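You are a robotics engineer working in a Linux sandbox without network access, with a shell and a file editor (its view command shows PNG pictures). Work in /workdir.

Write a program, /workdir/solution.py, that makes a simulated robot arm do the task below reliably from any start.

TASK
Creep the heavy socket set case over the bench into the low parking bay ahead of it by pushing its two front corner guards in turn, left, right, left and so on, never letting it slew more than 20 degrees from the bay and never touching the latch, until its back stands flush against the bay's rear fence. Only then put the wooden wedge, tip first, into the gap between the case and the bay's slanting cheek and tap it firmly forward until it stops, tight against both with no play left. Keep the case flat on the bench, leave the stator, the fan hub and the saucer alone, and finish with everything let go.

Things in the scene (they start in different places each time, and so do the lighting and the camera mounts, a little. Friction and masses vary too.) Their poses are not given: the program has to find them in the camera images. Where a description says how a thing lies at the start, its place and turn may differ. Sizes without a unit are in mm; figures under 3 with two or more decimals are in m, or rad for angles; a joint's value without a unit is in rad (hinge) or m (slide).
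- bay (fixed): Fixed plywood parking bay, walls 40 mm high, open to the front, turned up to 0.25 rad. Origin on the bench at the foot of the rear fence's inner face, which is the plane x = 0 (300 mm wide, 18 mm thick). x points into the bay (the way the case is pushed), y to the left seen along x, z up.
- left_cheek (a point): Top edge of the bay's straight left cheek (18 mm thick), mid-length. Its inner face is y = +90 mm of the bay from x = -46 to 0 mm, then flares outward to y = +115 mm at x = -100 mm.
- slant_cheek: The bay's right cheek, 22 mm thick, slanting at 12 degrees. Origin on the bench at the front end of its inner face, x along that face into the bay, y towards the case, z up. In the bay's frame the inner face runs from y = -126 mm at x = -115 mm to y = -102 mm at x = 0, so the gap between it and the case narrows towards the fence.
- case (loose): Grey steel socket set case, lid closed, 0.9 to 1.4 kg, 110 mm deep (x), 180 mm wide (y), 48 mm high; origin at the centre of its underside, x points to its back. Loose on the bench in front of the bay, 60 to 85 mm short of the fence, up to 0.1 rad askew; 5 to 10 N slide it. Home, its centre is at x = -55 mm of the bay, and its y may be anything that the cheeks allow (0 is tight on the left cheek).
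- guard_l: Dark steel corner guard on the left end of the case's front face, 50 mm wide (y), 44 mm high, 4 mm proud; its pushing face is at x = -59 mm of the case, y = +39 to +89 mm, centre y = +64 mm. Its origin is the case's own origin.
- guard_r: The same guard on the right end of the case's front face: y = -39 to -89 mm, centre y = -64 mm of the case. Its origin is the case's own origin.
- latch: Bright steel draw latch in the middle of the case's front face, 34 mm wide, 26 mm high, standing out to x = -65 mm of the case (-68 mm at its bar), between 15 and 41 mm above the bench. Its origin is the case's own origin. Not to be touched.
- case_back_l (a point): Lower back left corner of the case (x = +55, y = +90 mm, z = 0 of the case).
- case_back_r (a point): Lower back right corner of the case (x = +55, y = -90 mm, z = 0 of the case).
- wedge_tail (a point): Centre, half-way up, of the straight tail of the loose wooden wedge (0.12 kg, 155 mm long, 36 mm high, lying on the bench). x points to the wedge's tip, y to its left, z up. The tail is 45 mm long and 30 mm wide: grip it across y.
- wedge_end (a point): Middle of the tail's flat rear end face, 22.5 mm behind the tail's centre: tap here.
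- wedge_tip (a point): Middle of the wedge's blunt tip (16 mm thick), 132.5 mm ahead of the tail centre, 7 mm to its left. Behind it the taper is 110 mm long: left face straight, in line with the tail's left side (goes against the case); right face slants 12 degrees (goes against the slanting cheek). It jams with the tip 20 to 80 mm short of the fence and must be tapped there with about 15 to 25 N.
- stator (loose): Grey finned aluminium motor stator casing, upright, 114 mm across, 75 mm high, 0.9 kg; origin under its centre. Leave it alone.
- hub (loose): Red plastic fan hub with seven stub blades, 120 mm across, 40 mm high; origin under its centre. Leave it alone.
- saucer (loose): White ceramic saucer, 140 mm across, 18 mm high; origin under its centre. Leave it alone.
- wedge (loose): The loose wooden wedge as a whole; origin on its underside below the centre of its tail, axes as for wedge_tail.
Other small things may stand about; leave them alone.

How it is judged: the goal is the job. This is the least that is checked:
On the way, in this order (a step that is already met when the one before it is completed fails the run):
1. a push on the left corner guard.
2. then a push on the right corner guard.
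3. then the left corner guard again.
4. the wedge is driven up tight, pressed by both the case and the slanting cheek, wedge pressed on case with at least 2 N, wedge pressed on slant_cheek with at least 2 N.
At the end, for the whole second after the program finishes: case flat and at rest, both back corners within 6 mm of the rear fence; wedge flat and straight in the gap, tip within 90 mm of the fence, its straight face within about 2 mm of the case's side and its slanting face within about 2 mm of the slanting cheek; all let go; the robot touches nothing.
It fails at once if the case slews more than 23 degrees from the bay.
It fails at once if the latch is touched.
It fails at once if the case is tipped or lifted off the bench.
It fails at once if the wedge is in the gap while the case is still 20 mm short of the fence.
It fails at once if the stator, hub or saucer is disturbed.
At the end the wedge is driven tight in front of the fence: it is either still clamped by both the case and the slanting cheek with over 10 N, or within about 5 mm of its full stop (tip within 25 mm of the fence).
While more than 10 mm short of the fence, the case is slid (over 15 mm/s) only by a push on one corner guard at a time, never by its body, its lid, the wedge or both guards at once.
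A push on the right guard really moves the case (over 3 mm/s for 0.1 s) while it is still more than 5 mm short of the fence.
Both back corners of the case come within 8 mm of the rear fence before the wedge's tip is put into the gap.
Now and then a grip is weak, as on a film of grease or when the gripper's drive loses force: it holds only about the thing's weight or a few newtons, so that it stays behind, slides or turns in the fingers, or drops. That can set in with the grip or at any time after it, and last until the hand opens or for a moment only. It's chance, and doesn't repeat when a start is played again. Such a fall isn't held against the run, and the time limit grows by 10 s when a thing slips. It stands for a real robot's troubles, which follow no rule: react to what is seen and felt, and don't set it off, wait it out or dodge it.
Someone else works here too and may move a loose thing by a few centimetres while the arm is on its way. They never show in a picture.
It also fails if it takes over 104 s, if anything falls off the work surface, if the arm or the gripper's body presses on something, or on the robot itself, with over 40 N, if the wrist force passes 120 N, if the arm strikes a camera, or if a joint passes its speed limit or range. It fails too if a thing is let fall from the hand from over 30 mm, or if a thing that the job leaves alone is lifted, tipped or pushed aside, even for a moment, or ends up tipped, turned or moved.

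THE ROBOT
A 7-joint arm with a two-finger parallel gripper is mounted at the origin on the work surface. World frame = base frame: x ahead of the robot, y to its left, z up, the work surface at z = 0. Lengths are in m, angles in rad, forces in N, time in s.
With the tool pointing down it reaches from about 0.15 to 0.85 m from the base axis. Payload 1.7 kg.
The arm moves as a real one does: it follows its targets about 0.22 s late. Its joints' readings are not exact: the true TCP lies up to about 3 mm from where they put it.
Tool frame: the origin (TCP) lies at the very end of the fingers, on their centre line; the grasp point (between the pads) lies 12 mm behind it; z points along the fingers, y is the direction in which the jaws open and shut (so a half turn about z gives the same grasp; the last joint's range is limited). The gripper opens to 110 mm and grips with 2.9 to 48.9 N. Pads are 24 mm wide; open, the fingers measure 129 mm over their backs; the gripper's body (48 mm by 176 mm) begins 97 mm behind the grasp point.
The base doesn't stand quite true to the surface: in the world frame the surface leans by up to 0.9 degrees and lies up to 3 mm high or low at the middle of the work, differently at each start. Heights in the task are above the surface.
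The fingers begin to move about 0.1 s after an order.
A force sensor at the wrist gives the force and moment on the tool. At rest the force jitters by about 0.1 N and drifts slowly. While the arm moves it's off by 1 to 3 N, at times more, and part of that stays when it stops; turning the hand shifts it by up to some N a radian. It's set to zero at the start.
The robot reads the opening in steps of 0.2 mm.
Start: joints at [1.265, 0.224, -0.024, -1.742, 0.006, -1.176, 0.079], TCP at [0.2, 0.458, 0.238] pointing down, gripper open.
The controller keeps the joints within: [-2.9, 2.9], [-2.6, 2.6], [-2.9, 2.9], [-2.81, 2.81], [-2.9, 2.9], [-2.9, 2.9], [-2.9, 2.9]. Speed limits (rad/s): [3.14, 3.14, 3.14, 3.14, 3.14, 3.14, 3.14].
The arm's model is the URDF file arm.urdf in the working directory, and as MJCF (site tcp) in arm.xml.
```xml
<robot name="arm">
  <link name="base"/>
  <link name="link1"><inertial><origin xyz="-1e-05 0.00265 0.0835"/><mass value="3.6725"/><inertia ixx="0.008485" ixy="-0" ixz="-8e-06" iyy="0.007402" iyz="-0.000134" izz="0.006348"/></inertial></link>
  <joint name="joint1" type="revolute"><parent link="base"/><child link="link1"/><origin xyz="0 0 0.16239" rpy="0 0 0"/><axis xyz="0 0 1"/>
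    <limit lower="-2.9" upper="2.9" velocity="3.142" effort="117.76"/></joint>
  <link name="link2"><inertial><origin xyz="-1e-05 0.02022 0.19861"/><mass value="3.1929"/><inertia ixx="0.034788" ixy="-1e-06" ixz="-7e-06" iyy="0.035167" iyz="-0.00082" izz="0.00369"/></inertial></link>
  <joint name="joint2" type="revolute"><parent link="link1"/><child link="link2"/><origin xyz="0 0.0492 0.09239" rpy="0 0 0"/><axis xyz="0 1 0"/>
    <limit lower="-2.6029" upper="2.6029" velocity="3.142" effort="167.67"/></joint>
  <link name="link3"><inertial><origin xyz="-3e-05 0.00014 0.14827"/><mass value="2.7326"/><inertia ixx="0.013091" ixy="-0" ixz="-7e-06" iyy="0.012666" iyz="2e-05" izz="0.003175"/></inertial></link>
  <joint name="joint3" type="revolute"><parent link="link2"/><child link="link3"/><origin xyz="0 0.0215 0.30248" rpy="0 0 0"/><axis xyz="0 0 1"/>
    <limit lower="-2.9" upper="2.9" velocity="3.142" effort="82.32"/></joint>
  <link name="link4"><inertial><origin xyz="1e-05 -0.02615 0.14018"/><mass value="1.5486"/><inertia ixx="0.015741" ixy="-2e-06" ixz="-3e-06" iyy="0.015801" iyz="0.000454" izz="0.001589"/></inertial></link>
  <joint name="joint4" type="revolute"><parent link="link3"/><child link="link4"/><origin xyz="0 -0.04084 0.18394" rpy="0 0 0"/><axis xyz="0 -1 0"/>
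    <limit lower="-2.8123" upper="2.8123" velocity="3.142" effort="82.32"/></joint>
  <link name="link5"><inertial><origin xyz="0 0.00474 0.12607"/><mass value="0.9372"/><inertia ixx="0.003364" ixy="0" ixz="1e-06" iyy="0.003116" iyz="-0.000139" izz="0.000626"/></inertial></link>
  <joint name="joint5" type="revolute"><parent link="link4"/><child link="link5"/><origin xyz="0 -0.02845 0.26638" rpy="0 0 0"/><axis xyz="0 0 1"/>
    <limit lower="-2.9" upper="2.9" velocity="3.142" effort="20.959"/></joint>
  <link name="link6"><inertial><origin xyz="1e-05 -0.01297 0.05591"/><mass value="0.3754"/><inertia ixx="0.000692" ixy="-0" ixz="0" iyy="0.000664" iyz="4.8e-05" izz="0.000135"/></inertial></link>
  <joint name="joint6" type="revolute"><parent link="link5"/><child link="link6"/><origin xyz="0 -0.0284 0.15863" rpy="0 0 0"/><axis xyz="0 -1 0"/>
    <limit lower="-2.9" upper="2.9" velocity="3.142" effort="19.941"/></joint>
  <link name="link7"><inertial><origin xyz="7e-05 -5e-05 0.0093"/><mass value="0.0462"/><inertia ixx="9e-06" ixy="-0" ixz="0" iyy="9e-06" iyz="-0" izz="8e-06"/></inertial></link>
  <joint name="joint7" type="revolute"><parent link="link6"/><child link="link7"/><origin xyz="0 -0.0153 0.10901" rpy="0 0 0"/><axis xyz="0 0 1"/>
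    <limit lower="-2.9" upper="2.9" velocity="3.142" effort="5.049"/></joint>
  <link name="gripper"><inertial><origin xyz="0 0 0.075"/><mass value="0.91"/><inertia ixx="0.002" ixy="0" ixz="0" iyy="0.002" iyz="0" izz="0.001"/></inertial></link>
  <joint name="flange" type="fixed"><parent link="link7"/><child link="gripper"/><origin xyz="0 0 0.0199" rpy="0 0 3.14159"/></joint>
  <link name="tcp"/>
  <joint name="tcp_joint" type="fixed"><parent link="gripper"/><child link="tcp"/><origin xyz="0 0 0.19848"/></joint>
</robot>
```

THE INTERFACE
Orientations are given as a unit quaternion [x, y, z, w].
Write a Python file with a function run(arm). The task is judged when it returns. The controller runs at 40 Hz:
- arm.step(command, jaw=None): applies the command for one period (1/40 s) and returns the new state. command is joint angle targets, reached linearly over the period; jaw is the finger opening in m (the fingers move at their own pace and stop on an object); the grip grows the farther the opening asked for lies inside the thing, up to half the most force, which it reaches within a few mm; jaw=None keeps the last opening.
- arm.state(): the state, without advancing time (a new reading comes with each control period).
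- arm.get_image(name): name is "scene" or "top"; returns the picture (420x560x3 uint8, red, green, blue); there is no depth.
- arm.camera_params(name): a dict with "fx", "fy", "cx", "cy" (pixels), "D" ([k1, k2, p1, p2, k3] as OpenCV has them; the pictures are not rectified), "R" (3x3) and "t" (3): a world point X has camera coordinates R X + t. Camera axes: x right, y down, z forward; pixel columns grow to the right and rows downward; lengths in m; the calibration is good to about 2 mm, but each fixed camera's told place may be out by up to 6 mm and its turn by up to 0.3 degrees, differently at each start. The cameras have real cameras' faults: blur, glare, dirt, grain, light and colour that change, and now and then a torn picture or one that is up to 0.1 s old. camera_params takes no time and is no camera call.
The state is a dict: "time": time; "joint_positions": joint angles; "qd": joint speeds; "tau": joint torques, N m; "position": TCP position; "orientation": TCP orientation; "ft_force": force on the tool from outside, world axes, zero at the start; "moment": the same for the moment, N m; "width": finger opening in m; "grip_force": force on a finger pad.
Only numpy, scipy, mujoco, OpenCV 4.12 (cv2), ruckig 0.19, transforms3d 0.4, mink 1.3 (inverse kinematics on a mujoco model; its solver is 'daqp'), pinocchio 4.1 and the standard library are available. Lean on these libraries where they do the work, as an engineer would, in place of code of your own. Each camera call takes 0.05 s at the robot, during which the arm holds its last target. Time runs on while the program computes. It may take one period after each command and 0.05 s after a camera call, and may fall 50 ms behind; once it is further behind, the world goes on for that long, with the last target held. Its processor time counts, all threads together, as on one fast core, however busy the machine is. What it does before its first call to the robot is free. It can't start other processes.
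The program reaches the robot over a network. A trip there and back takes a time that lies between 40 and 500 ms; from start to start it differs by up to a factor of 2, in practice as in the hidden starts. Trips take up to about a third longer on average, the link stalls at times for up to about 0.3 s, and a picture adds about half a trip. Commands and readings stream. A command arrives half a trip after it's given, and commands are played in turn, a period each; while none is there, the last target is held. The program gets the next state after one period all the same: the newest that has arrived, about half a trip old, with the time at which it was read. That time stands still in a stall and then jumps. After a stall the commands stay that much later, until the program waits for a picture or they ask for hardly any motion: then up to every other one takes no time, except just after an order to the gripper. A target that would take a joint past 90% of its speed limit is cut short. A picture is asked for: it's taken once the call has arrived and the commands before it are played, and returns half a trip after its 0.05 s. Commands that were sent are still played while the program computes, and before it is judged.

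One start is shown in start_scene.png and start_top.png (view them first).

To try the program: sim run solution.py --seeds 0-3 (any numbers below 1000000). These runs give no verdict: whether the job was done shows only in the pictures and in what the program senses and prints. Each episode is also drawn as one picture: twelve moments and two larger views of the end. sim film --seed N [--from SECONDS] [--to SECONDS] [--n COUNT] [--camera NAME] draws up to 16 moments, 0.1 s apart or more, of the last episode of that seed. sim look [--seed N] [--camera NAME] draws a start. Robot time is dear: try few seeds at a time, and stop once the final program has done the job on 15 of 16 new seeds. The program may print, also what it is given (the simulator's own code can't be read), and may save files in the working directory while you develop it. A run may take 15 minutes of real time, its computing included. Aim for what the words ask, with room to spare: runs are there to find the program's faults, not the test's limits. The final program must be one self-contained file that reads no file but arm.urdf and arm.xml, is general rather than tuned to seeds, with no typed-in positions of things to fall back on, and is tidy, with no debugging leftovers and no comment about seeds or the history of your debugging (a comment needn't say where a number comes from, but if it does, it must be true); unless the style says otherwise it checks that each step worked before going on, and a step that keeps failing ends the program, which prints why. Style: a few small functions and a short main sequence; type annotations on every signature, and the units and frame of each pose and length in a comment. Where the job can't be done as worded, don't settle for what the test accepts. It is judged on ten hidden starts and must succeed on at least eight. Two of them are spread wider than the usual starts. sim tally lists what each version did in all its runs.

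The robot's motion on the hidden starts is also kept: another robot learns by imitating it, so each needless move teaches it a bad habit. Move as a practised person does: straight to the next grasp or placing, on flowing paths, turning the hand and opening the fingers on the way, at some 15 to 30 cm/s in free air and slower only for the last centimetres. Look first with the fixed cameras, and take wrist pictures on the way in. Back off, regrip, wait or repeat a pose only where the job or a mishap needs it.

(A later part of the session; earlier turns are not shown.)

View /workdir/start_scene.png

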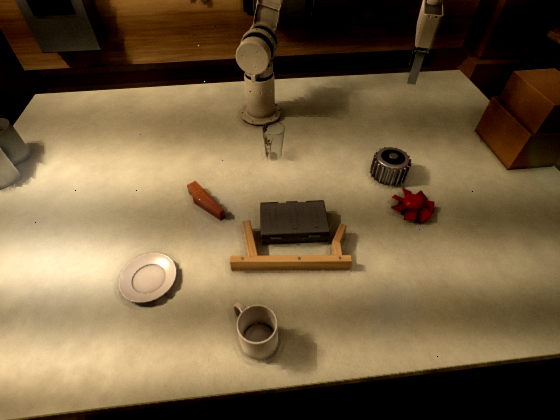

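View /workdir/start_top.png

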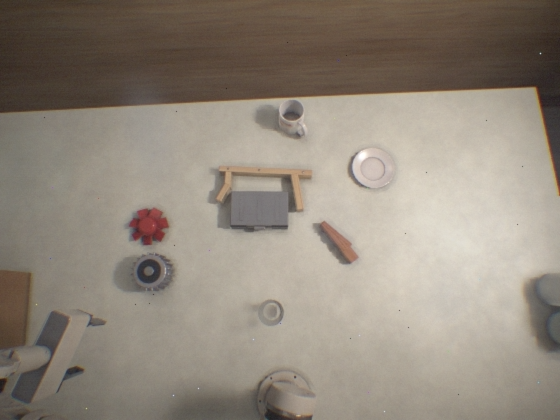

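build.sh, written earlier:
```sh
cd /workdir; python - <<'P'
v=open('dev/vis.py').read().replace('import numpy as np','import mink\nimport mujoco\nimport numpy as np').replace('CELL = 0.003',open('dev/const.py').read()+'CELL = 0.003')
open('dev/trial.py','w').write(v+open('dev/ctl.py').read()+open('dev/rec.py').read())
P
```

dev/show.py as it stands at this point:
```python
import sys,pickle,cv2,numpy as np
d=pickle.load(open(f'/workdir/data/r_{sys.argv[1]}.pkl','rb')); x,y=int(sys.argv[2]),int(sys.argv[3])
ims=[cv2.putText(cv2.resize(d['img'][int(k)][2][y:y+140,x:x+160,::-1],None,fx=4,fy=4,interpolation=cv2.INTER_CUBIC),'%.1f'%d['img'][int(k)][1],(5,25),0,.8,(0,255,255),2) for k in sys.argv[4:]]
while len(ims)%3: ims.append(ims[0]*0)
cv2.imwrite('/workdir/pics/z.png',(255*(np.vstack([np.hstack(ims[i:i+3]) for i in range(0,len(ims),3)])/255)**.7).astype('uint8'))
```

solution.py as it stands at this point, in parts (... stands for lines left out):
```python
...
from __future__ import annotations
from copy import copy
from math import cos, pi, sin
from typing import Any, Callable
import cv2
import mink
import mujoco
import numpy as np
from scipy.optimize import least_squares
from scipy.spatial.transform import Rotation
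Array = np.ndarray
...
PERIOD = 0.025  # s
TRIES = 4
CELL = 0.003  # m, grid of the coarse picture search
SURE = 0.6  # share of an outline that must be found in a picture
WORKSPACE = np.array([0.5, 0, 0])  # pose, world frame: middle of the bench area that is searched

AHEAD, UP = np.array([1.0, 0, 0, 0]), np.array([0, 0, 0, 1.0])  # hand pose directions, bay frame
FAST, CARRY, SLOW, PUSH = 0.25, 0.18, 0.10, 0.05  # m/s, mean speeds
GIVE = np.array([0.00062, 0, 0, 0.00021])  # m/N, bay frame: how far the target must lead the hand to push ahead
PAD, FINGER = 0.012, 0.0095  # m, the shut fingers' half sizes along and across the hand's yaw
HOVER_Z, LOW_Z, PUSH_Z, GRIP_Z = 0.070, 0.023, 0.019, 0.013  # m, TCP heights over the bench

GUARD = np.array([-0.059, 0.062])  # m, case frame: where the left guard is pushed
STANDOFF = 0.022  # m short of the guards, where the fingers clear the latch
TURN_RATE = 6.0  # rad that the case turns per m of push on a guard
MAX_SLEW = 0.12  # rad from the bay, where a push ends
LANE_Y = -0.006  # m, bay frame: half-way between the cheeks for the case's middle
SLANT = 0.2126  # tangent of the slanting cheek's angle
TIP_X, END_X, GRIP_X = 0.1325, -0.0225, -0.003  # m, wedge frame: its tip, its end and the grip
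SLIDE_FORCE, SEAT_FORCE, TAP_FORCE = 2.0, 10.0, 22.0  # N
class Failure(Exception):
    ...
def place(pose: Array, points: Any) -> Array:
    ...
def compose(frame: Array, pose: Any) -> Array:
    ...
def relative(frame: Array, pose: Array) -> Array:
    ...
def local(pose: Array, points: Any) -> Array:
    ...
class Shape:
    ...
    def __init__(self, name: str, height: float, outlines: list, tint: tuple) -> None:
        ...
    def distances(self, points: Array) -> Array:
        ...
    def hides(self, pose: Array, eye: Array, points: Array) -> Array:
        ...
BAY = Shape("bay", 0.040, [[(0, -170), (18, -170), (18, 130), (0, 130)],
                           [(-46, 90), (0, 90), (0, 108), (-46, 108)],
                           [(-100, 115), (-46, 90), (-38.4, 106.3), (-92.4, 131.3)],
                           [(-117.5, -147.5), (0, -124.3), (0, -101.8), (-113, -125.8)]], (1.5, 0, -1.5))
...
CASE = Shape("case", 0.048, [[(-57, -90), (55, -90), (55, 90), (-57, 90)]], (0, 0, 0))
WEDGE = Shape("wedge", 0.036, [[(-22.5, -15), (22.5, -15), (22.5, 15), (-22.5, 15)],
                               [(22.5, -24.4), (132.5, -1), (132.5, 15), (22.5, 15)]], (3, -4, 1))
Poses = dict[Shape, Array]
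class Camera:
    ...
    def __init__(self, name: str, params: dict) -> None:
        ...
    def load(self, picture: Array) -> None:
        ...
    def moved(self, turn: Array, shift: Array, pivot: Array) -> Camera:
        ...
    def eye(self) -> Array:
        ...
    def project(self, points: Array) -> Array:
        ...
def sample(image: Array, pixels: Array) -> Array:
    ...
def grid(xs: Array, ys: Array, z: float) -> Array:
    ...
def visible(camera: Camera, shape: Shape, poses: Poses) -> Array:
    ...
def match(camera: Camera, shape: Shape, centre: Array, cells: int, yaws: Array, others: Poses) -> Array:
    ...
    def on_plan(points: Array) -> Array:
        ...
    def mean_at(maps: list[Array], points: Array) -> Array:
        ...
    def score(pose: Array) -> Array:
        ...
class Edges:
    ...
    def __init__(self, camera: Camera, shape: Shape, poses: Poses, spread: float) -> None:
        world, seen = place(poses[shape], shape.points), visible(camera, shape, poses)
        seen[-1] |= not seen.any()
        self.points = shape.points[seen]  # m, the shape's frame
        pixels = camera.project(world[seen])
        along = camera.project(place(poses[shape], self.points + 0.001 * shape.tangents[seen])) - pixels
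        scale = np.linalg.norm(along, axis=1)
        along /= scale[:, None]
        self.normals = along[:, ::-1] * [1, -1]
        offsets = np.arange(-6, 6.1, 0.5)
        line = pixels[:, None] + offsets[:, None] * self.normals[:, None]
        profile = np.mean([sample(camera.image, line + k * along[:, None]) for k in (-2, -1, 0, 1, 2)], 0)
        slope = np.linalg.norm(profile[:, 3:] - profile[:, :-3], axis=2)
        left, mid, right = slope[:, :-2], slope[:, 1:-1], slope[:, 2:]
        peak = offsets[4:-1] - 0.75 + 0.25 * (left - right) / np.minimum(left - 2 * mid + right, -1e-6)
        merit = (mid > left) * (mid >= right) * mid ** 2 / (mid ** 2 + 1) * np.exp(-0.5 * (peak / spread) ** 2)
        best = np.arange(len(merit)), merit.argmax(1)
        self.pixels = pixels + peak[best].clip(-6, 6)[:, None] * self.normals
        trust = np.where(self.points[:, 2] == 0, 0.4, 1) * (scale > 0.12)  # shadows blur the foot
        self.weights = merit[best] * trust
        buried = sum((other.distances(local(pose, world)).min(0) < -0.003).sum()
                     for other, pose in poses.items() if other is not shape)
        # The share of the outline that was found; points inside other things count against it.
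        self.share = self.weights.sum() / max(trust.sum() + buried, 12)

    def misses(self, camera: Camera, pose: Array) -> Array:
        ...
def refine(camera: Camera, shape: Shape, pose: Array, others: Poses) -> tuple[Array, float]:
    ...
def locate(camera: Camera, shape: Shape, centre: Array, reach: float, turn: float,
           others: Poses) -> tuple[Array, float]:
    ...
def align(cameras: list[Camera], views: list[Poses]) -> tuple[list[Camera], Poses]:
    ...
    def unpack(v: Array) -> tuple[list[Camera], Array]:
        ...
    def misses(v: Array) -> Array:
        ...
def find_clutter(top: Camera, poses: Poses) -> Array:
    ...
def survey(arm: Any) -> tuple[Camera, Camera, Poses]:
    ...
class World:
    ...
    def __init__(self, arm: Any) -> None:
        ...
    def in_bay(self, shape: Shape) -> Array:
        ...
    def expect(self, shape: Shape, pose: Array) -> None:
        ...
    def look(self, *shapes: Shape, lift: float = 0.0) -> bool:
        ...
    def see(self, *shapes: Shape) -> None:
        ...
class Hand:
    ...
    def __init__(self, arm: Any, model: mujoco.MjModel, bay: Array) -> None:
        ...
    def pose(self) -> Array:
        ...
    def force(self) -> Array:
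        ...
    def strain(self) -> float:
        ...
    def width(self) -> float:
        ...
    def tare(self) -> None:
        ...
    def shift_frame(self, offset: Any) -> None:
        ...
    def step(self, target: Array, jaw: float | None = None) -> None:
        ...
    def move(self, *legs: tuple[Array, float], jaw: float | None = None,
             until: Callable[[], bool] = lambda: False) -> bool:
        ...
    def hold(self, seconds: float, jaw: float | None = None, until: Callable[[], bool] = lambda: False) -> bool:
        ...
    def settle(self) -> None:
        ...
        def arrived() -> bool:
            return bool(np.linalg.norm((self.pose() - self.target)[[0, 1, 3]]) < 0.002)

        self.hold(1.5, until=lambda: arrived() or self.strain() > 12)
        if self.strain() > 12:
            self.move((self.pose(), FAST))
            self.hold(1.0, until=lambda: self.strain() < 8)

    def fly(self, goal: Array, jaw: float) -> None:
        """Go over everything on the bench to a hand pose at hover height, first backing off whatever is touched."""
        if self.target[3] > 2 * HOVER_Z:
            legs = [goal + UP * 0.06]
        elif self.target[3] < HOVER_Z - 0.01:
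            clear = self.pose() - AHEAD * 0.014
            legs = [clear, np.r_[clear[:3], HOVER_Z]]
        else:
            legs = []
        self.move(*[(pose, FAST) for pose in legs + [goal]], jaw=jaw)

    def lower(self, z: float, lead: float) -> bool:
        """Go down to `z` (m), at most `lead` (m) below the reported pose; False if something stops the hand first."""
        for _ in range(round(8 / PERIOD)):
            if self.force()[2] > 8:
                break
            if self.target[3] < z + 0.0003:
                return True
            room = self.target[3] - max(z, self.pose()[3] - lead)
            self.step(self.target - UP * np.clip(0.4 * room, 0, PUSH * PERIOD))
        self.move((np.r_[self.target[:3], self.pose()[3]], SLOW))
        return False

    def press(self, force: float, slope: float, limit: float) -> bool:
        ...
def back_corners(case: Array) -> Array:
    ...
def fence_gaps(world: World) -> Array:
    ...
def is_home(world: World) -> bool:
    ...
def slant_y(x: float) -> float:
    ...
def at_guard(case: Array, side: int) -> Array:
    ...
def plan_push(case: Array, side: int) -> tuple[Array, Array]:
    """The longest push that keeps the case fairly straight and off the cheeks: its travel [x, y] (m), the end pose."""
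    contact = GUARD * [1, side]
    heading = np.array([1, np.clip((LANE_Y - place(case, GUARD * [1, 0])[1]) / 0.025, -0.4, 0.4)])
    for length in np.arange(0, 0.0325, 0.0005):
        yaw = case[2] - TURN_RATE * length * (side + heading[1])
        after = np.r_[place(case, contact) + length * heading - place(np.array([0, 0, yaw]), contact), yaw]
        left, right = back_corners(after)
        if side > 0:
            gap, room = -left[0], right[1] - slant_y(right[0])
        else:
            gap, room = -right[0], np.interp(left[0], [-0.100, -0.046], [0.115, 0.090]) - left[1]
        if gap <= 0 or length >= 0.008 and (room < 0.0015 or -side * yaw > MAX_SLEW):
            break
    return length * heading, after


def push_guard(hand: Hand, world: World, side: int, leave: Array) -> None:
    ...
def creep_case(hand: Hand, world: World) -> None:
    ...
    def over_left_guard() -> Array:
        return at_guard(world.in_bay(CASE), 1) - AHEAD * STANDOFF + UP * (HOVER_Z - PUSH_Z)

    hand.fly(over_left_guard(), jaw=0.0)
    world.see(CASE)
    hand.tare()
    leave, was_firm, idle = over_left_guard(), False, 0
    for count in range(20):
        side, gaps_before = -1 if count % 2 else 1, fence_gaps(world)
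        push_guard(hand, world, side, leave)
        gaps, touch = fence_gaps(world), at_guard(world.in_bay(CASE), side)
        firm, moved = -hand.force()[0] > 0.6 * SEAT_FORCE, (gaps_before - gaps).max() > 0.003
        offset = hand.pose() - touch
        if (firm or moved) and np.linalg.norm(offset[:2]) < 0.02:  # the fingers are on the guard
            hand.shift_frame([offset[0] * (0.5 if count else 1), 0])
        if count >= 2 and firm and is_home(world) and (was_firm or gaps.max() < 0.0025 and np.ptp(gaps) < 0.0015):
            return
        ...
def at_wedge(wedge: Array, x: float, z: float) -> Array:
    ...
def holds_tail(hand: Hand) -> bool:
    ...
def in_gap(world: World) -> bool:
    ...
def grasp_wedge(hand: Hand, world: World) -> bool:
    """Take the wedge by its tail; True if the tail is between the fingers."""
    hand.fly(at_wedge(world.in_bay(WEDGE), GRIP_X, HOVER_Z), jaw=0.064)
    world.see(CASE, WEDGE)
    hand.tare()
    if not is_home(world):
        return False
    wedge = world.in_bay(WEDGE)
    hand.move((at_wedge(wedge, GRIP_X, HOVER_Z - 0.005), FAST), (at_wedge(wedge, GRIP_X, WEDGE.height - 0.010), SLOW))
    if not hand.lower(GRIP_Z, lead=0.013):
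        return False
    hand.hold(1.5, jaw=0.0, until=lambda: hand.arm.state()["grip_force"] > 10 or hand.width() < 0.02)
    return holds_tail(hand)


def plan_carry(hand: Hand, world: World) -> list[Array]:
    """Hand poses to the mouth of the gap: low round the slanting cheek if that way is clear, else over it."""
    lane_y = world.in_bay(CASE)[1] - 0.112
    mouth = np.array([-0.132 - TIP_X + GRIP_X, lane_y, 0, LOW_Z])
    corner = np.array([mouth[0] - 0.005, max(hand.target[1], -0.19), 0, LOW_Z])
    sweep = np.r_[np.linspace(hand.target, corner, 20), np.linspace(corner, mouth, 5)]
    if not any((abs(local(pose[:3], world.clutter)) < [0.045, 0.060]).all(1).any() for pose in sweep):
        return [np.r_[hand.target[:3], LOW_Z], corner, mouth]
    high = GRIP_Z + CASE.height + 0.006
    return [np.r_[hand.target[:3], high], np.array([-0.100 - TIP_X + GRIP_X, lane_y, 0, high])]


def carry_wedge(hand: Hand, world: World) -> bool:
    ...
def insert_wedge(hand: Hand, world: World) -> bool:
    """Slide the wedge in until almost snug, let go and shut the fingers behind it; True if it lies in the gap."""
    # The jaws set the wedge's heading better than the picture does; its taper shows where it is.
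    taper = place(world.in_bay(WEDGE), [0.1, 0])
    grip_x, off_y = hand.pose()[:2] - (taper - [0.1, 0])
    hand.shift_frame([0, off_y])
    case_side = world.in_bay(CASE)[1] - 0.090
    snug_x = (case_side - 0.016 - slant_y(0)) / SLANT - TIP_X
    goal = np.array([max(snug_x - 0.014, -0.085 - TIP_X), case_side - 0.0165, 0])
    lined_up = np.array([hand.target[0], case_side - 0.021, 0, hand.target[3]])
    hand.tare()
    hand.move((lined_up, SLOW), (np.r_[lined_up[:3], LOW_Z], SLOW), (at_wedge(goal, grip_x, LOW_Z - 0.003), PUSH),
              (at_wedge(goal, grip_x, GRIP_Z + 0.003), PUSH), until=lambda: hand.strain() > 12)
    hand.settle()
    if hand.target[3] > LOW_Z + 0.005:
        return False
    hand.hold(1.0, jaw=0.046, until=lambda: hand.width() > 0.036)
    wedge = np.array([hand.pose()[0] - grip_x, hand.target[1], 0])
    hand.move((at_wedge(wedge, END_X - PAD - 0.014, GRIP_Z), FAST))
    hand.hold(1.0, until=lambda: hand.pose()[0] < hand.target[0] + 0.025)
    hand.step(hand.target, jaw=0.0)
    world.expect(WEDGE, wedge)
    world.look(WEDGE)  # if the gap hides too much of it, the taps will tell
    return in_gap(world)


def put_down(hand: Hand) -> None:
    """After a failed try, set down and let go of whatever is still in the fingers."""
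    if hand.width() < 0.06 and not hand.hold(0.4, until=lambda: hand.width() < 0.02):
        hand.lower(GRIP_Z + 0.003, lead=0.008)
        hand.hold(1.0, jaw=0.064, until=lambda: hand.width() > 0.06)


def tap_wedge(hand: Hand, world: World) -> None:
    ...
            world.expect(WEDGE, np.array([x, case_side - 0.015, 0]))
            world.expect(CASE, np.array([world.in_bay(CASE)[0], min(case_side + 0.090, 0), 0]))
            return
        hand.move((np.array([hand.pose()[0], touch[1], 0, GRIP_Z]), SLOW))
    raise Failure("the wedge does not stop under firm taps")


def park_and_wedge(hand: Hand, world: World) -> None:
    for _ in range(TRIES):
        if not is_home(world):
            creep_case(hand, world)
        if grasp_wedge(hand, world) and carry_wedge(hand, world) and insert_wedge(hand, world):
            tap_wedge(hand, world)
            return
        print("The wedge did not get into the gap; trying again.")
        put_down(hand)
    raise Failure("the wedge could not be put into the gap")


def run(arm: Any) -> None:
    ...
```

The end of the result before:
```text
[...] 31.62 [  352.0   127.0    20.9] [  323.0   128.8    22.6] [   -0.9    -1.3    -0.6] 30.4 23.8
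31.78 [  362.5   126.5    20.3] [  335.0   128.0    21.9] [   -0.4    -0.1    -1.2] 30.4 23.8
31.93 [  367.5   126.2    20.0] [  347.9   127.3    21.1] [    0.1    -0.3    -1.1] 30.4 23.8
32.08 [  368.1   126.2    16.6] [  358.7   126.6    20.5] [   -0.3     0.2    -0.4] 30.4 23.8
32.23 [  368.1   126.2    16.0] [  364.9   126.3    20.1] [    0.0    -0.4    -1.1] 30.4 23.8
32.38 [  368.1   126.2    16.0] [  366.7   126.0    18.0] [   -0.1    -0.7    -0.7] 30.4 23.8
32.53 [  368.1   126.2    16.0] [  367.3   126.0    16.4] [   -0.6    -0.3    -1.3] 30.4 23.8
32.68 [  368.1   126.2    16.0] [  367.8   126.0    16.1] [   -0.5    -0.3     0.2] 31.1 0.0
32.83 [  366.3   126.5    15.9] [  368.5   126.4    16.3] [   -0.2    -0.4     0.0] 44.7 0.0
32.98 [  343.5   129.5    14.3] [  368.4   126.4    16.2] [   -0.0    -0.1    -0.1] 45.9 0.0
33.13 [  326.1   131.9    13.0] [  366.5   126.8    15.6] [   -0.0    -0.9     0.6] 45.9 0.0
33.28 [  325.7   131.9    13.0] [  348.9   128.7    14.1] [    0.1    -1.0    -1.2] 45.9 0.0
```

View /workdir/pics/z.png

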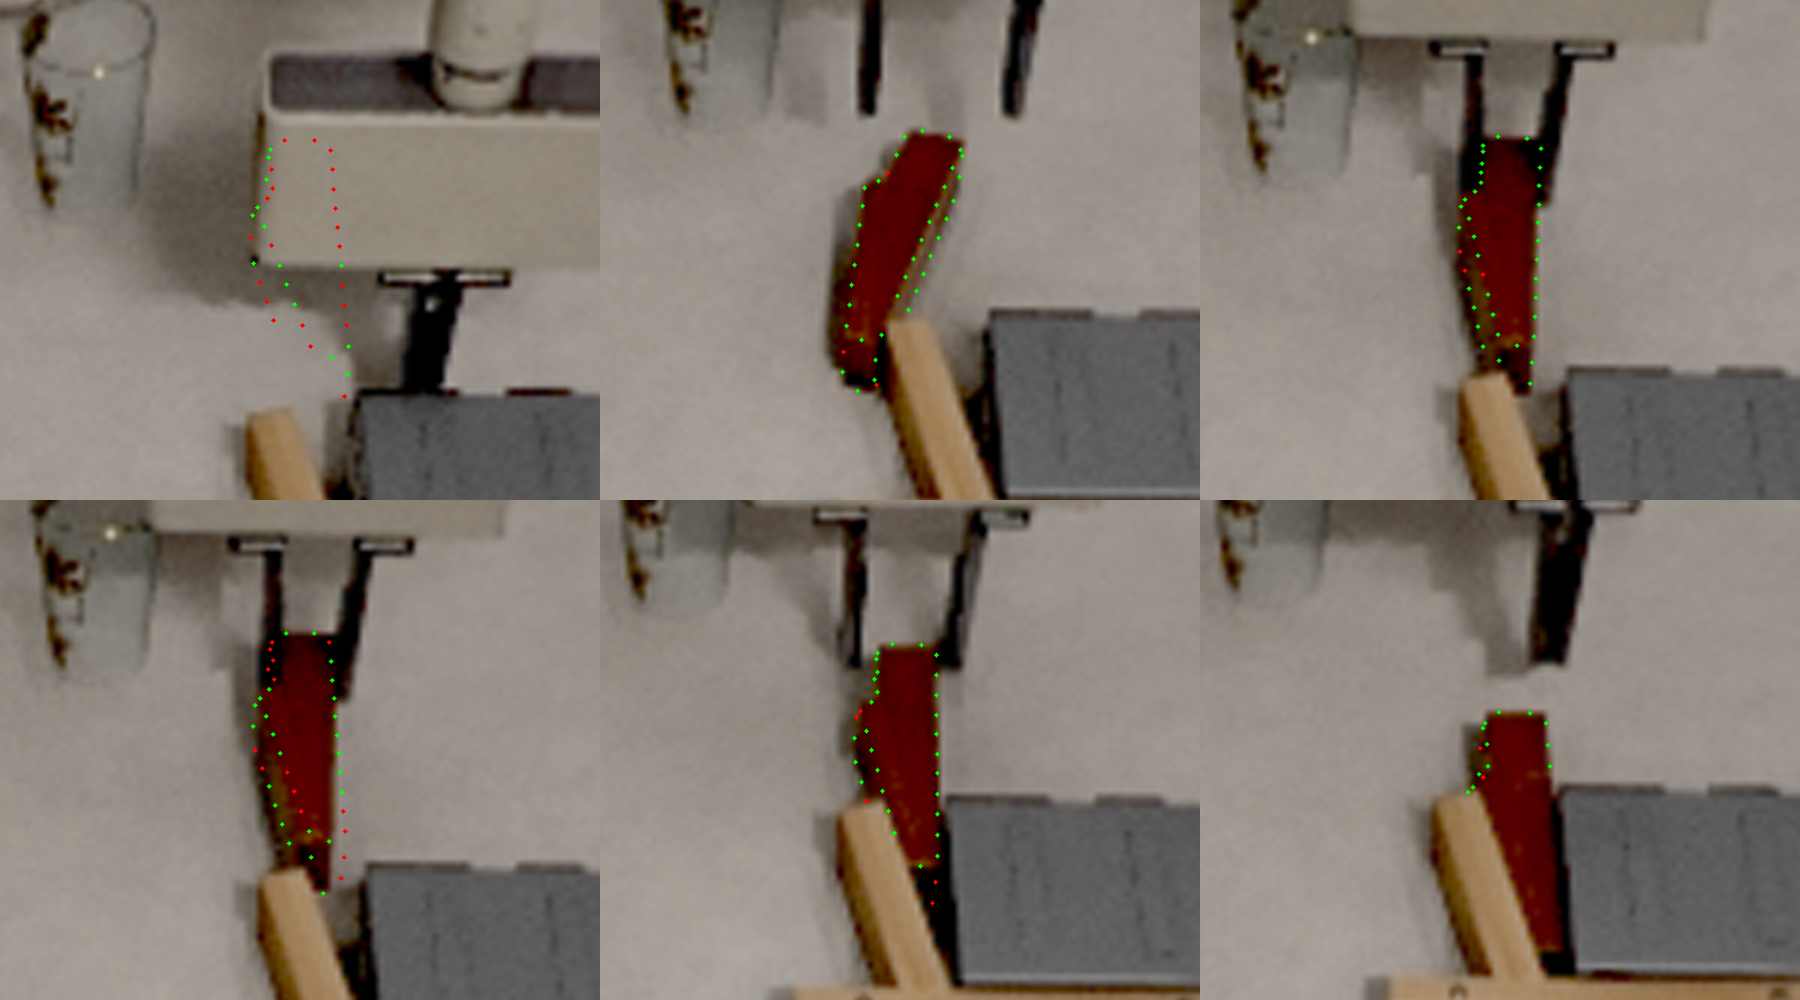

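```bash
cd /workdir; python - <<'E'
s=open('solution.py').read()
def rep(a,b):
    global s
    assert s.count(a)==1,a
    s=s.replace(a,b)
rep("    corner = np.array([mouth[0] - 0.005, max(hand.target[1], -0.19), 0, LOW_Z])\n",
    "    tip_y = place(world.in_bay(WEDGE), [TIP_X, 0])[1]  # a tip that lies close to the cheek is drawn straight back\n    corner = np.array([mouth[0] - 0.005, max(tip_y, -0.19), 0, LOW_Z])\n")
rep("    if not any((abs(local(pose[:3], world.clutter)) < [0.045, 0.060])","    room = [0.045, 0.060]  # m, along and across the hand: the fingers and the wedge's end, with a margin\n    if not any((abs(local(pose[:3], world.clutter)) < room)")
rep("HOVER_Z, LOW_Z,","OPEN, LOOSE = 0.058, 0.046  # m, openings to reach round the wedge's tail and to let go of it\nHOVER_Z, LOW_Z,")
rep("HOVER_Z), jaw=0.064)","HOVER_Z), jaw=OPEN)")
rep("jaw=0.046, until","jaw=LOOSE, until")
rep("if hand.width() < 0.06 and","if hand.width() < LOOSE and")
rep("jaw=0.064, until=lambda: hand.width() > 0.06)","jaw=OPEN, until=lambda: hand.width() > LOOSE)")
rep("        seen[-1] |= not seen.any()\n","        seen[-1] |= not seen.any()  # a wholly hidden shape keeps one point, and gets a low share\n")
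rep('''    if hand.target[3] > LOW_Z + 0.005:
''','''    if hand.target[3] > LOW_Z + 0.005:  # stopped on the way down
''')
rep('''        if count >= 2 and firm and is_home(world) and (was_firm or gaps.max() < 0.0025 and np.ptp(gaps) < 0.0015):
''','''        flush = was_firm or (gaps.max() < 0.0025 and np.ptp(gaps) < 0.0015)
        if count >= 2 and firm and flush and is_home(world):
''')
rep("if gap <= 0 or length >= 0.008 and (room < 0.0015 or -side * yaw > MAX_SLEW):","if gap <= 0 or (length >= 0.008 and (room < 0.0015 or -side * yaw > MAX_SLEW)):")
s=s[:s.index('def park_and_wedge')]+'''def park_and_insert(hand: Hand, world: World) -> None:
    """Get the case home and then the wedge into the gap, starting over from what is seen after a mishap."""
    for _ in range(TRIES):
        if not is_home(world):
            creep_case(hand, world)
        if grasp_wedge(hand, world) and carry_wedge(hand, world) and insert_wedge(hand, world):
            return
        print("The wedge did not get into the gap.")
        put_down(hand)
    raise Failure("the wedge could not be put into the gap")


def withdraw_and_check(hand: Hand, world: World) -> None:
    """Take the hand away, and check the case by sight and the wedge by where it was last touched."""
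    hand.move(*[(pose, FAST) for pose in hand.way_up()])
    world.see(CASE)
    if not (is_home(world) and in_gap(world)):
        raise Failure("the case or the wedge is out of place after tapping")
    left, right = 1000 * fence_gaps(world)
    tip = -1000 * place(world.in_bay(WEDGE), [TIP_X, 0])[0]
    print(f"Done: the case's back corners are seen {left:.1f} and {right:.1f} mm from the fence; "
          f"the wedge is tight, its tip {tip:.0f} mm short of it.")


def run(arm: Any) -> None:
    model = mujoco.MjModel.from_xml_path("arm.xml")
    try:
        world = World(arm)
        hand = Hand(arm, model, world.poses[BAY])
        park_and_insert(hand, world)
        tap_wedge(hand, world)
        withdraw_and_check(hand, world)
    except Failure as failure:
        print(f"Stopped: {failure}.")
'''
a=s.index('    def fly(self'); b=s.index('    def lower(')
s=s[:a]+'''    def way_up(self) -> list[Array]:
        """Hand poses that back off whatever is touched and rise to hover height; none if the hand is up there."""
        clear = self.pose() - AHEAD * 0.016
        return [clear, np.r_[clear[:3], HOVER_Z]] if self.target[3] < HOVER_Z - 0.01 else []

    def fly(self, goal: Array, jaw: float) -> None:
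        """Go to a hand pose at hover height, setting the opening (m) on the way; from high up, come in from above."""
        way = [goal + UP * 0.06] if self.target[3] > 2 * HOVER_Z else self.way_up()
        self.move(*[(pose, FAST) for pose in way + [goal]], jaw=jaw)

'''+s[b:]
open('solution.py','w').write(s)
E
awk 'length>120' solution.py; wc -l solution.py; sim run solution.py --seeds 100-107
```

```text
739 solution.py
seed 100: ran (30.43 s, 1.32 s of it while the program computed)
  peaks (forces smoothed over 0.04 s; joint_speed as a share of its limit): {'wrist_N': 22.53, 'joint_speed': 0.34}
  printed:
    Done: the case's back corners are seen 1.7 and 1.2 mm from the fence; the wedge is tight, its tip 22 mm short of it.
seed 101: ran (28.7 s, 0.7 s of it while the program computed)
  peaks (forces smoothed over 0.04 s; joint_speed as a share of its limit): {'wrist_N': 27.02, 'joint_speed': 0.33}
  printed:
    Done: the case's back corners are seen -0.5 and 0.5 mm from the fence; the wedge is tight, its tip 20 mm short of it.
seed 102: ran (29.27 s, 0.88 s of it while the program computed)
  peaks (forces smoothed over 0.04 s; joint_speed as a share of its limit): {'wrist_N': 32.52, 'joint_speed': 0.3}; upsets: ['wedge was moved 26 mm at 15.6 s']
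  printed:
    Done: the case's back corners are seen 0.8 and 1.1 mm from the fence; the wedge is tight, its tip 20 mm short of it.
seed 103: ran (30.18 s, 1.17 s of it while the program computed)
  peaks (forces smoothed over 0.04 s; joint_speed as a share of its limit): {'wrist_N': 24.59, 'joint_speed': 0.38}; upsets: ['wedge was moved 18 mm at 6.6 s']
  printed:
    Done: the case's back corners are seen -0.2 and -0.1 mm from the fence; the wedge is tight, its tip 20 mm short of it.
seed 104: ran (28.62 s, 0.74 s of it while the program computed)
  peaks (forces smoothed over 0.04 s; joint_speed as a share of its limit): {'wrist_N': 25.64, 'joint_speed': 0.55}
  printed:
    Done: the case's back corners are seen 2.0 and 2.3 mm from the fence; the wedge is tight, its tip 22 mm short of it.
seed 105: ran (31.64 s, 1.09 s of it while the program computed)
  peaks (forces smoothed over 0.04 s; joint_speed as a share of its limit): {'wrist_N': 30.57, 'joint_speed': 0.43}; upsets: ['wedge was moved 29 mm at 16.8 s']
  printed:
    Done: the case's back corners are seen 0.7 and 0.6 mm from the fence; the wedge is tight, its tip 20 mm short of it.
seed 106: ran (28.62 s, 0.88 s of it while the program computed)
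  peaks (forces smoothed over 0.04 s; joint_speed as a share of its limit): {'wrist_N': 25.61, 'joint_speed': 0.36}
  printed:
    Done: the case's back corners are seen 0.8 and 1.1 mm from the fence; the wedge is tight, its tip 20 mm short of it.
seed 107: ran (31.57 s, 1.01 s of it while the program computed)
  peaks (forces smoothed over 0.04 s; joint_speed as a share of its limit): {'wrist_N': 20.79, 'joint_speed': 0.34}
  printed:
    Done: the case's back corners are seen 1.2 and 1.6 mm from the fence; the wedge is tight, its tip 22 mm short of it.
seed 100 drawn, picture: /workdir/pics/film_34_100.png
seed 101 drawn, picture: /workdir/pics/film_34_101.png
seed 102 drawn, picture: /workdir/pics/film_34_102.png
seed 103 drawn, picture: /workdir/pics/film_34_103.png
seed 104 drawn, picture: /workdir/pics/film_34_104.png
seed 105 drawn, picture: /workdir/pics/film_34_105.png
seed 106 drawn, picture: /workdir/pics/film_34_106.png
seed 107 drawn, picture: /workdir/pics/film_34_107.png
8 run
```

View /workdir/pics/film_34_104.png

```bash
cd /workdir; cat > dev/ends.py <<'E'
import sys,cv2,numpy as np,glob
T=[]
for p in sys.argv[1:]:
    im=cv2.imread(p); c=cv2.resize(im[675+130:675+340,600+130:600+480],None,fx=1.45,fy=1.45,interpolation=cv2.INTER_CUBIC)
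    T.append(cv2.putText(c,p.split('_')[-1][:-4],(5,20),0,.7,(0,255,255),2))
while len(T)%4:T.append(T[0]*0)
cv2.imwrite('pics/z.png',np.vstack([np.hstack(T[i:i+4]) for i in range(0,len(T),4)]))
E
python dev/ends.py pics/film_34_*.png
```

View /workdir/pics/z.png

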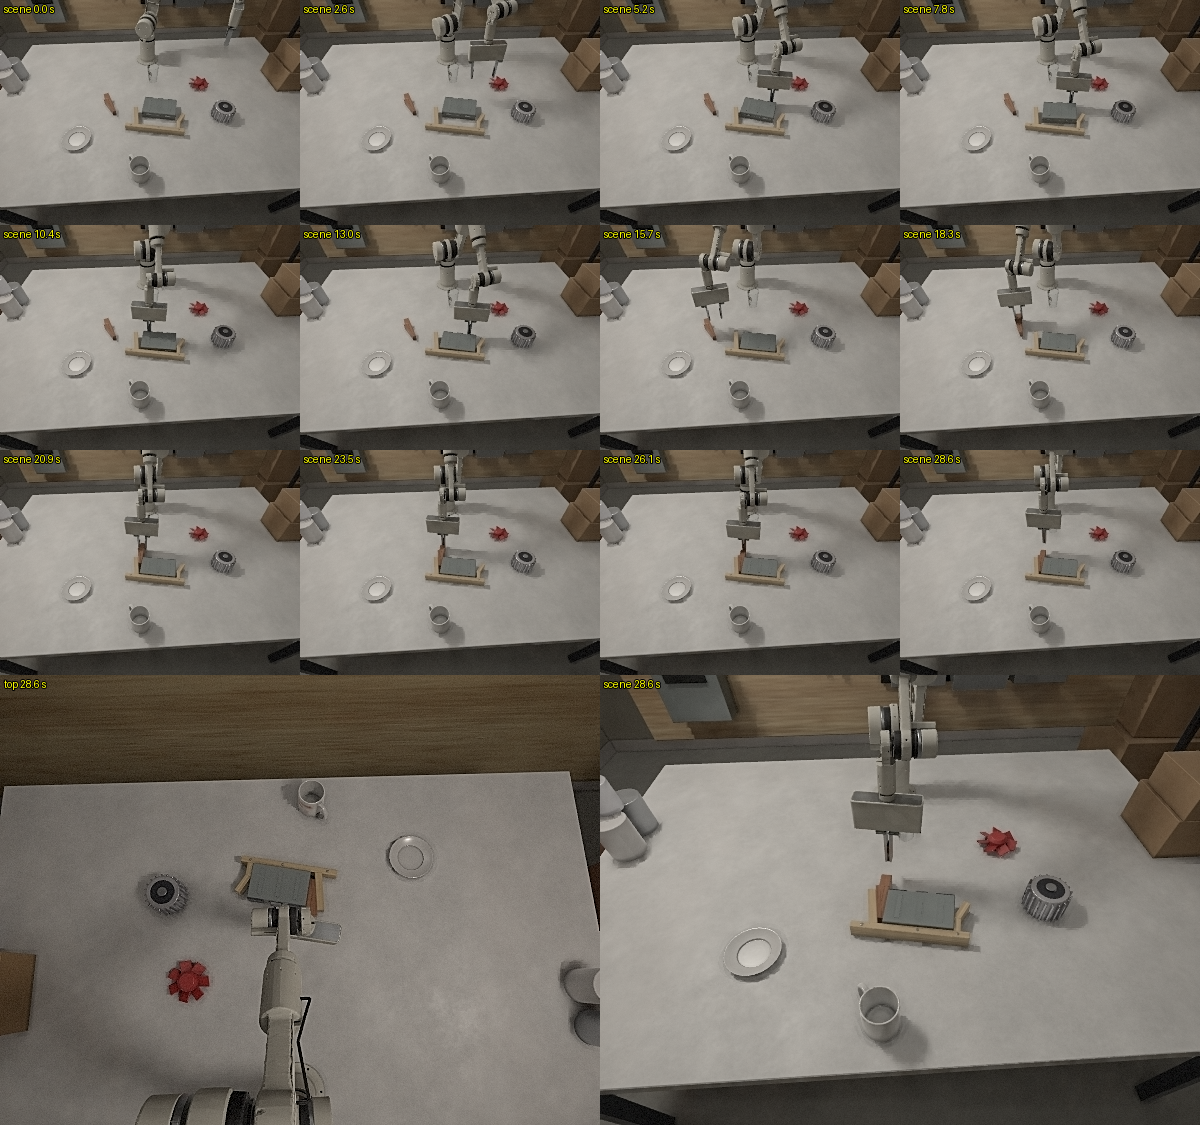

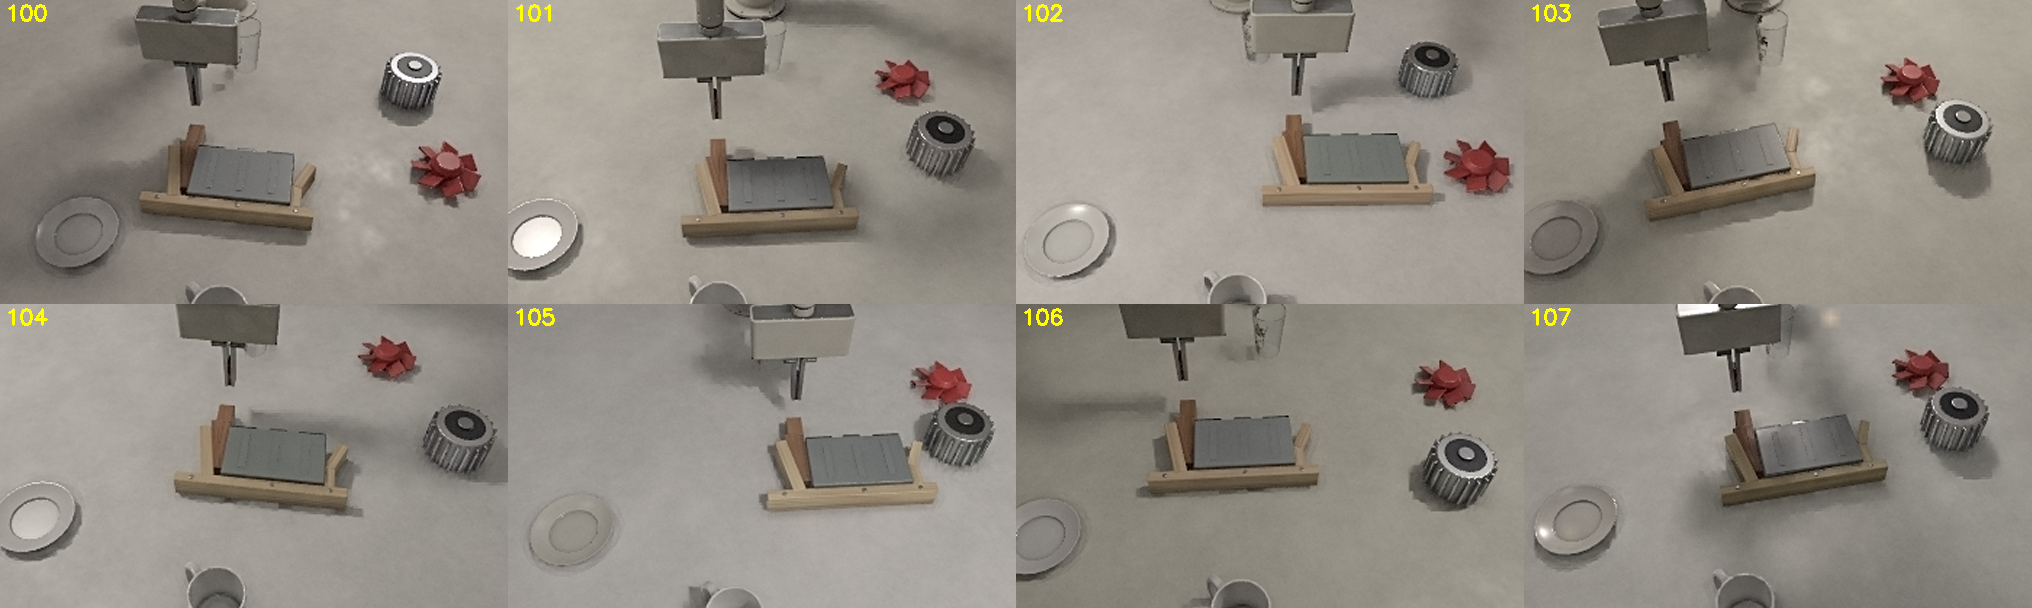

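```bash
cd /workdir; python - <<'E'
import pickle,glob,numpy as np,sys
sys.path.insert(0,'.')
from solution import *
for p in sorted(glob.glob('data/r_*.pkl')):
    d=pickle.load(open(p,'rb')); L=[s for _,_,s in d['log']]
    end=next(i for i,s in enumerate(L) if s['time']>8 and s['width']>.01)
    L=[s for s in L[:end] if s['position'][2]<.03]
    ax=Rotation.from_quat(L[-1]['orientation']).as_matrix()[:2,:2]; y=np.array([s['position'][:2]@ax[:,1] for s in L]); y-=(y.max()+y.min())/2
    g=np.array([s['grip_force'] for s in L]); f=np.array([np.linalg.norm(s['ft_force']) for s in L])
    print(p,'nearest contact to middle %.0f mm; mid-zone pad force %.1f wrist %.1f'%(1e3*abs(y[g>.4]).min(),g[abs(y)<.035].max(),f[abs(y)<.035].max()))
s=open('solution.py').read()
a=s.index('    for _ in range(TRIES):\n        if not hand.press(TAP_FORCE'); b=s.index('def park_and_insert')
s=s[:a]+'''    force = TAP_FORCE
    for _ in range(TRIES):
        if not hand.press(force, SLANT, limit=-0.170):
            break
        touch = np.array([hand.pose()[0], hand.target[1], 0, GRIP_Z])
        hand.move((touch - AHEAD * 0.008, FAST), (touch, SLOW), (touch + GIVE * force, SLOW))
        hand.hold(0.3)
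        if not hand.hold(1.0, until=lambda: -hand.force()[0] > 15):
            force *= 1.15  # the arm gives more at long reach
        elif hand.pose()[0] - touch[0] < 0.0008:
            x = touch[0] + PAD - END_X
            case_side = slant_y(x + TIP_X) + 0.016  # the wedge shoves the case leftwards as it slides along the cheek
            world.expect(WEDGE, np.array([x, case_side - 0.015, 0]))
            world.expect(CASE, np.array([world.in_bay(CASE)[0], min(case_side + 0.090, 0), 0]))
            return
        hand.move((np.array([hand.pose()[0], touch[1], 0, GRIP_Z]), SLOW))
    hand.move(*[(pose, FAST) for pose in hand.way_up()])
    raise Failure("the wedge does not come up tight under firm taps")


'''+s[b:]
open('solution.py','w').write(s)
E
awk 'length>120' solution.py; sim run solution.py --seeds 200-207 | grep -v drawn
```

```text
data/r_0.00680.pkl nearest contact to middle 53 mm; mid-zone pad force 0.0 wrist 3.2
data/r_0.01091.pkl nearest contact to middle 57 mm; mid-zone pad force 0.0 wrist 3.7
data/r_0.01145.pkl nearest contact to middle 53 mm; mid-zone pad force 0.0 wrist 3.4
data/r_0.01248.pkl nearest contact to middle 59 mm; mid-zone pad force 0.0 wrist 4.4
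data/r_0.01946.pkl nearest contact to middle 57 mm; mid-zone pad force 0.0 wrist 3.4
data/r_0.01949.pkl nearest contact to middle 59 mm; mid-zone pad force 0.0 wrist 3.3
data/r_0.01973.pkl nearest contact to middle 56 mm; mid-zone pad force 0.0 wrist 4.0
data/r_0.03330.pkl nearest contact to middle 55 mm; mid-zone pad force 0.0 wrist 3.6
data/r_0.03441.pkl nearest contact to middle 55 mm; mid-zone pad force 0.0 wrist 3.6
data/r_0.04276.pkl nearest contact to middle 51 mm; mid-zone pad force 0.0 wrist 3.3
data/r_0.05815.pkl nearest contact to middle 58 mm; mid-zone pad force 0.0 wrist 3.6
seed 200: ran (32.57 s, 1.07 s of it while the program computed)
  peaks (forces smoothed over 0.04 s; joint_speed as a share of its limit): {'wrist_N': 33.19, 'joint_speed': 0.31}
  printed:
    Done: the case's back corners are seen 1.9 and 2.0 mm from the fence; the wedge is tight, its tip 22 mm short of it.
seed 201: ran (28.77 s, 1.7 s of it while the program computed)
  peaks (forces smoothed over 0.04 s; joint_speed as a share of its limit): {'wrist_N': 24.85, 'joint_speed': 0.35}
  printed:
    Done: the case's back corners are seen 0.9 and 1.7 mm from the fence; the wedge is tight, its tip 21 mm short of it.
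seed 202: ran (28.8 s, 0.88 s of it while the program computed)
  peaks (forces smoothed over 0.04 s; joint_speed as a share of its limit): {'wrist_N': 28.37, 'joint_speed': 0.32}
  printed:
    Done: the case's back corners are seen 0.9 and 0.6 mm from the fence; the wedge is tight, its tip 20 mm short of it.
seed 203: ran (13.46 s, 1.81 s of it while the program computed)
  peaks (forces smoothed over 0.04 s; joint_speed as a share of its limit): {'wrist_N': 3.13, 'joint_speed': 0.35}; upsets: ['wedge was moved 23 mm at 8.4 s']
  printed:
    Stopped: the case is not to be seen.
seed 204: ran (31.16 s, 0.64 s of it while the program computed)
  peaks (forces smoothed over 0.04 s; joint_speed as a share of its limit): {'wrist_N': 32.46, 'joint_speed': 0.28}
  printed:
    Done: the case's back corners are seen 1.0 and 0.1 mm from the fence; the wedge is tight, its tip 20 mm short of it.
seed 205: ran (35.35 s, 1.07 s of it while the program computed)
  peaks (forces smoothed over 0.04 s; joint_speed as a share of its limit): {'wrist_N': 22.48, 'joint_speed': 0.34}; upsets: ['wedge was moved 21 mm at 20.1 s']
  printed:
    Done: the case's back corners are seen 4.4 and 4.9 mm from the fence; the wedge is tight, its tip 22 mm short of it.
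seed 206: ran (29.82 s, 0.67 s of it while the program computed)
  peaks (forces smoothed over 0.04 s; joint_speed as a share of its limit): {'wrist_N': 30.41, 'joint_speed': 0.43}; upsets: ['wedge was moved 22 mm at 16.1 s']
  printed:
    Done: the case's back corners are seen 0.5 and 1.6 mm from the fence; the wedge is tight, its tip 22 mm short of it.
seed 207: ran (29.44 s, 0.87 s of it while the program computed)
  peaks (forces smoothed over 0.04 s; joint_speed as a share of its limit): {'wrist_N': 27.93, 'joint_speed': 0.39}; upsets: ['wedge was moved 16 mm at 15.8 s']
  printed:
    Done: the case's back corners are seen -2.0 and -1.0 mm from the fence; the wedge is tight, its tip 18 mm short of it.
8 run
```

```bash
cd /workdir; sh dev/build.sh; sim run dev/trial.py --seeds 203; sim run dev/trial.py --seeds 205
```

```text
seed 203: ran (33.41 s, 1.93 s of it while the program computed)
  peaks (forces smoothed over 0.04 s; joint_speed as a share of its limit): {'wrist_N': 29.73, 'joint_speed': 0.34}; upsets: ['wedge was moved 23 mm at 8.2 s']
  printed:
    bay 617.4 -52.1 -7.5
    5.1 look True case -132.4 -5.7 -1.1 (exp -132.3 -5.5 -1.2) 0.84 0.75 0.41 0.56 0.76 0.84 0.83 0.84 0.65 0.65 | F [-0.2 -0.2 -1.2]
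    6.7 look True case -117.8 -13.2 -7.8 (exp -121.1 -12.3 -6.9) 0.64 | F [-2.4  1.2  3.1]
         shift -2.6 0.0
    8.7 look True case -96.9 -6.1 1.4 (exp -98.9 -2.8 2.8) 0.70 | F [-1.8 -0.3  0.8]
         shift -0.4 0.0
    11.6 look True case -80.5 -11.2 -7.5 (exp -83.3 -12.9 -7.0) 0.59 0.58 0.58 0.60 | F [-2.   0.8  0.5]
         shift -0.6 0.0
    13.5 look True case -64.5 -5.4 1.5 (exp -65.0 -3.4 2.1) 0.65 | F [-1.6  0.2  1.4]
         shift -0.2 0.0
         press True 0.7s -127.1 54.6 -0.1 19.3 [-9.1 -1.   6.7]
    15.8 look True case -57.9 -6.8 -2.5 (exp -58.0 -8.8 -2.2) 0.65 | F [-13.2  -0.4   7. ]
         shift -0.3 0.0
         press True 0.9s -126.4 -66.1 0.1 19.3 [-9.3  2.9  7.2]
    18.2 look True case -54.7 -5.8 -0.3 (exp -54.2 -4.9 -0.3) 0.68 | F [-12.9   3.1   5.9]
         shift -0.2 0.0
    20.2 look True case -55.2 -6.0 -0.6 (exp -54.7 -5.8 -0.3) wedge -139.1 -235.7 0.6 (exp -124.3 -253.9 0.5) 0.66 0.84 0.67 0.85 | F [-0.2  0.3  1.2]
         route low
    24.0 look True case -55.0 -5.7 -0.5 (exp -55.2 -6.0 -0.6) wedge -264.2 -117.2 -0.3 (exp -264.5 -118.0 0.0) 0.88 0.75 | F [ 0.   0.3 -1.5]
         shift 0.0 -0.6
    27.3 look True wedge -191.9 -110.8 -1.0 (exp -192.8 -112.2 0.0) 0.80 | F [0.6 0.1 1.4]
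         press True 2.4s -187.4 -104.0 -0.2 13.3 [-22.1  -2.   17.9]
    32.0 look True case -54.5 1.6 -0.3 (exp -55.0 -0.1 0.0) 0.84 | F [0.5 0.2 1.6]
    Done: the case's back corners are seen -1.0 and 0.0 mm from the fence; the wedge is tight, its tip 20 mm short of it.
    key 0.00105
seed 203 drawn, picture: /workdir/pics/film_43_203.png
1 run
seed 205: ran (33.66 s, 1.18 s of it while the program computed)
  peaks (forces smoothed over 0.04 s; joint_speed as a share of its limit): {'wrist_N': 23.22, 'joint_speed': 0.35}; upsets: ['wedge was moved 21 mm at 18.3 s']
  printed:
    bay 621.4 41.9 -8.7
    3.5 look True case -131.7 -12.4 -5.6 (exp -131.9 -12.3 -5.6) 0.79 0.80 0.85 0.70 0.88 0.87 | F [-0.  -0.2 -0.5]
    4.8 look True case -127.7 -13.6 -7.9 (exp -127.1 -14.7 -8.4) 0.86 | F [-3.1  1.4  4.4]
         shift 1.9 0.0
    6.8 look True case -106.4 -6.8 1.7 (exp -107.4 -2.2 3.3) 0.85 | F [-2.4 -1.2 -0.5]
         shift 0.1 0.0
    8.7 look True case -92.1 -10.0 -5.6 (exp -93.3 -12.9 -7.0) 0.87 | F [-2.6  1.1  2.1]
         shift 0.6 0.0
    10.5 look True case -73.5 -6.9 0.5 (exp -79.2 -3.3 2.1) 0.87 | F [-2.8 -1.   2.1]
         shift -2.3 0.0
    12.2 look True case -64.5 -8.2 -5.2 (exp -66.0 -10.7 -4.0) 0.83 | F [-3.2  1.   2.7]
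         shift -1.1 0.0
         press True 0.6s -128.0 -66.4 0.1 19.4 [-9.   0.8  5.5]
    14.4 look True case -56.1 -6.7 0.6 (exp -55.5 -3.9 0.6) 0.83 | F [-12.7   1.1   4.8]
         shift -0.8 0.0
         press True 0.7s -126.2 54.4 -0.0 19.4 [-11.4   1.7   7.4]
    16.5 look True case -55.1 -7.0 -0.6 (exp -54.9 -7.3 -0.2) 0.82 | F [-13.    2.    3.6]
         shift -0.4 0.0
    19.6 look True case -59.1 -6.8 -0.2 (exp -55.1 -7.0 -0.6) wedge -265.3 -435.6 -13.2 (exp -265.7 -413.3 -13.6) 0.90 0.79 0.90 0.82 | F [-0.1 -0.1  0.4]
         route low
    24.0 look True case -59.1 -6.8 -0.2 (exp -59.1 -6.8 -0.2) wedge -261.5 -116.7 -0.4 (exp -264.5 -118.8 0.0) 0.90 0.83 | F [-0.1 -0.1 -1.1]
         shift 0.0 -1.7
    26.8 look True wedge -199.3 -112.3 -0.4 (exp -198.3 -113.3 0.0) 0.85 | F [ 0.4 -0.1  1.2]
         press True 3.1s -188.0 -103.5 -0.1 13.2 [-20.9   4.1   9.4]
    32.2 look True case -59.7 0.4 -0.1 (exp -59.1 -0.3 0.0) 0.91 | F [ 0.2 -0.3  1. ]
    Done: the case's back corners are seen 4.5 and 4.9 mm from the fence; the wedge is tight, its tip 21 mm short of it.
    key 0.02017
seed 205 drawn, picture: /workdir/pics/film_44_205.png
1 run
```

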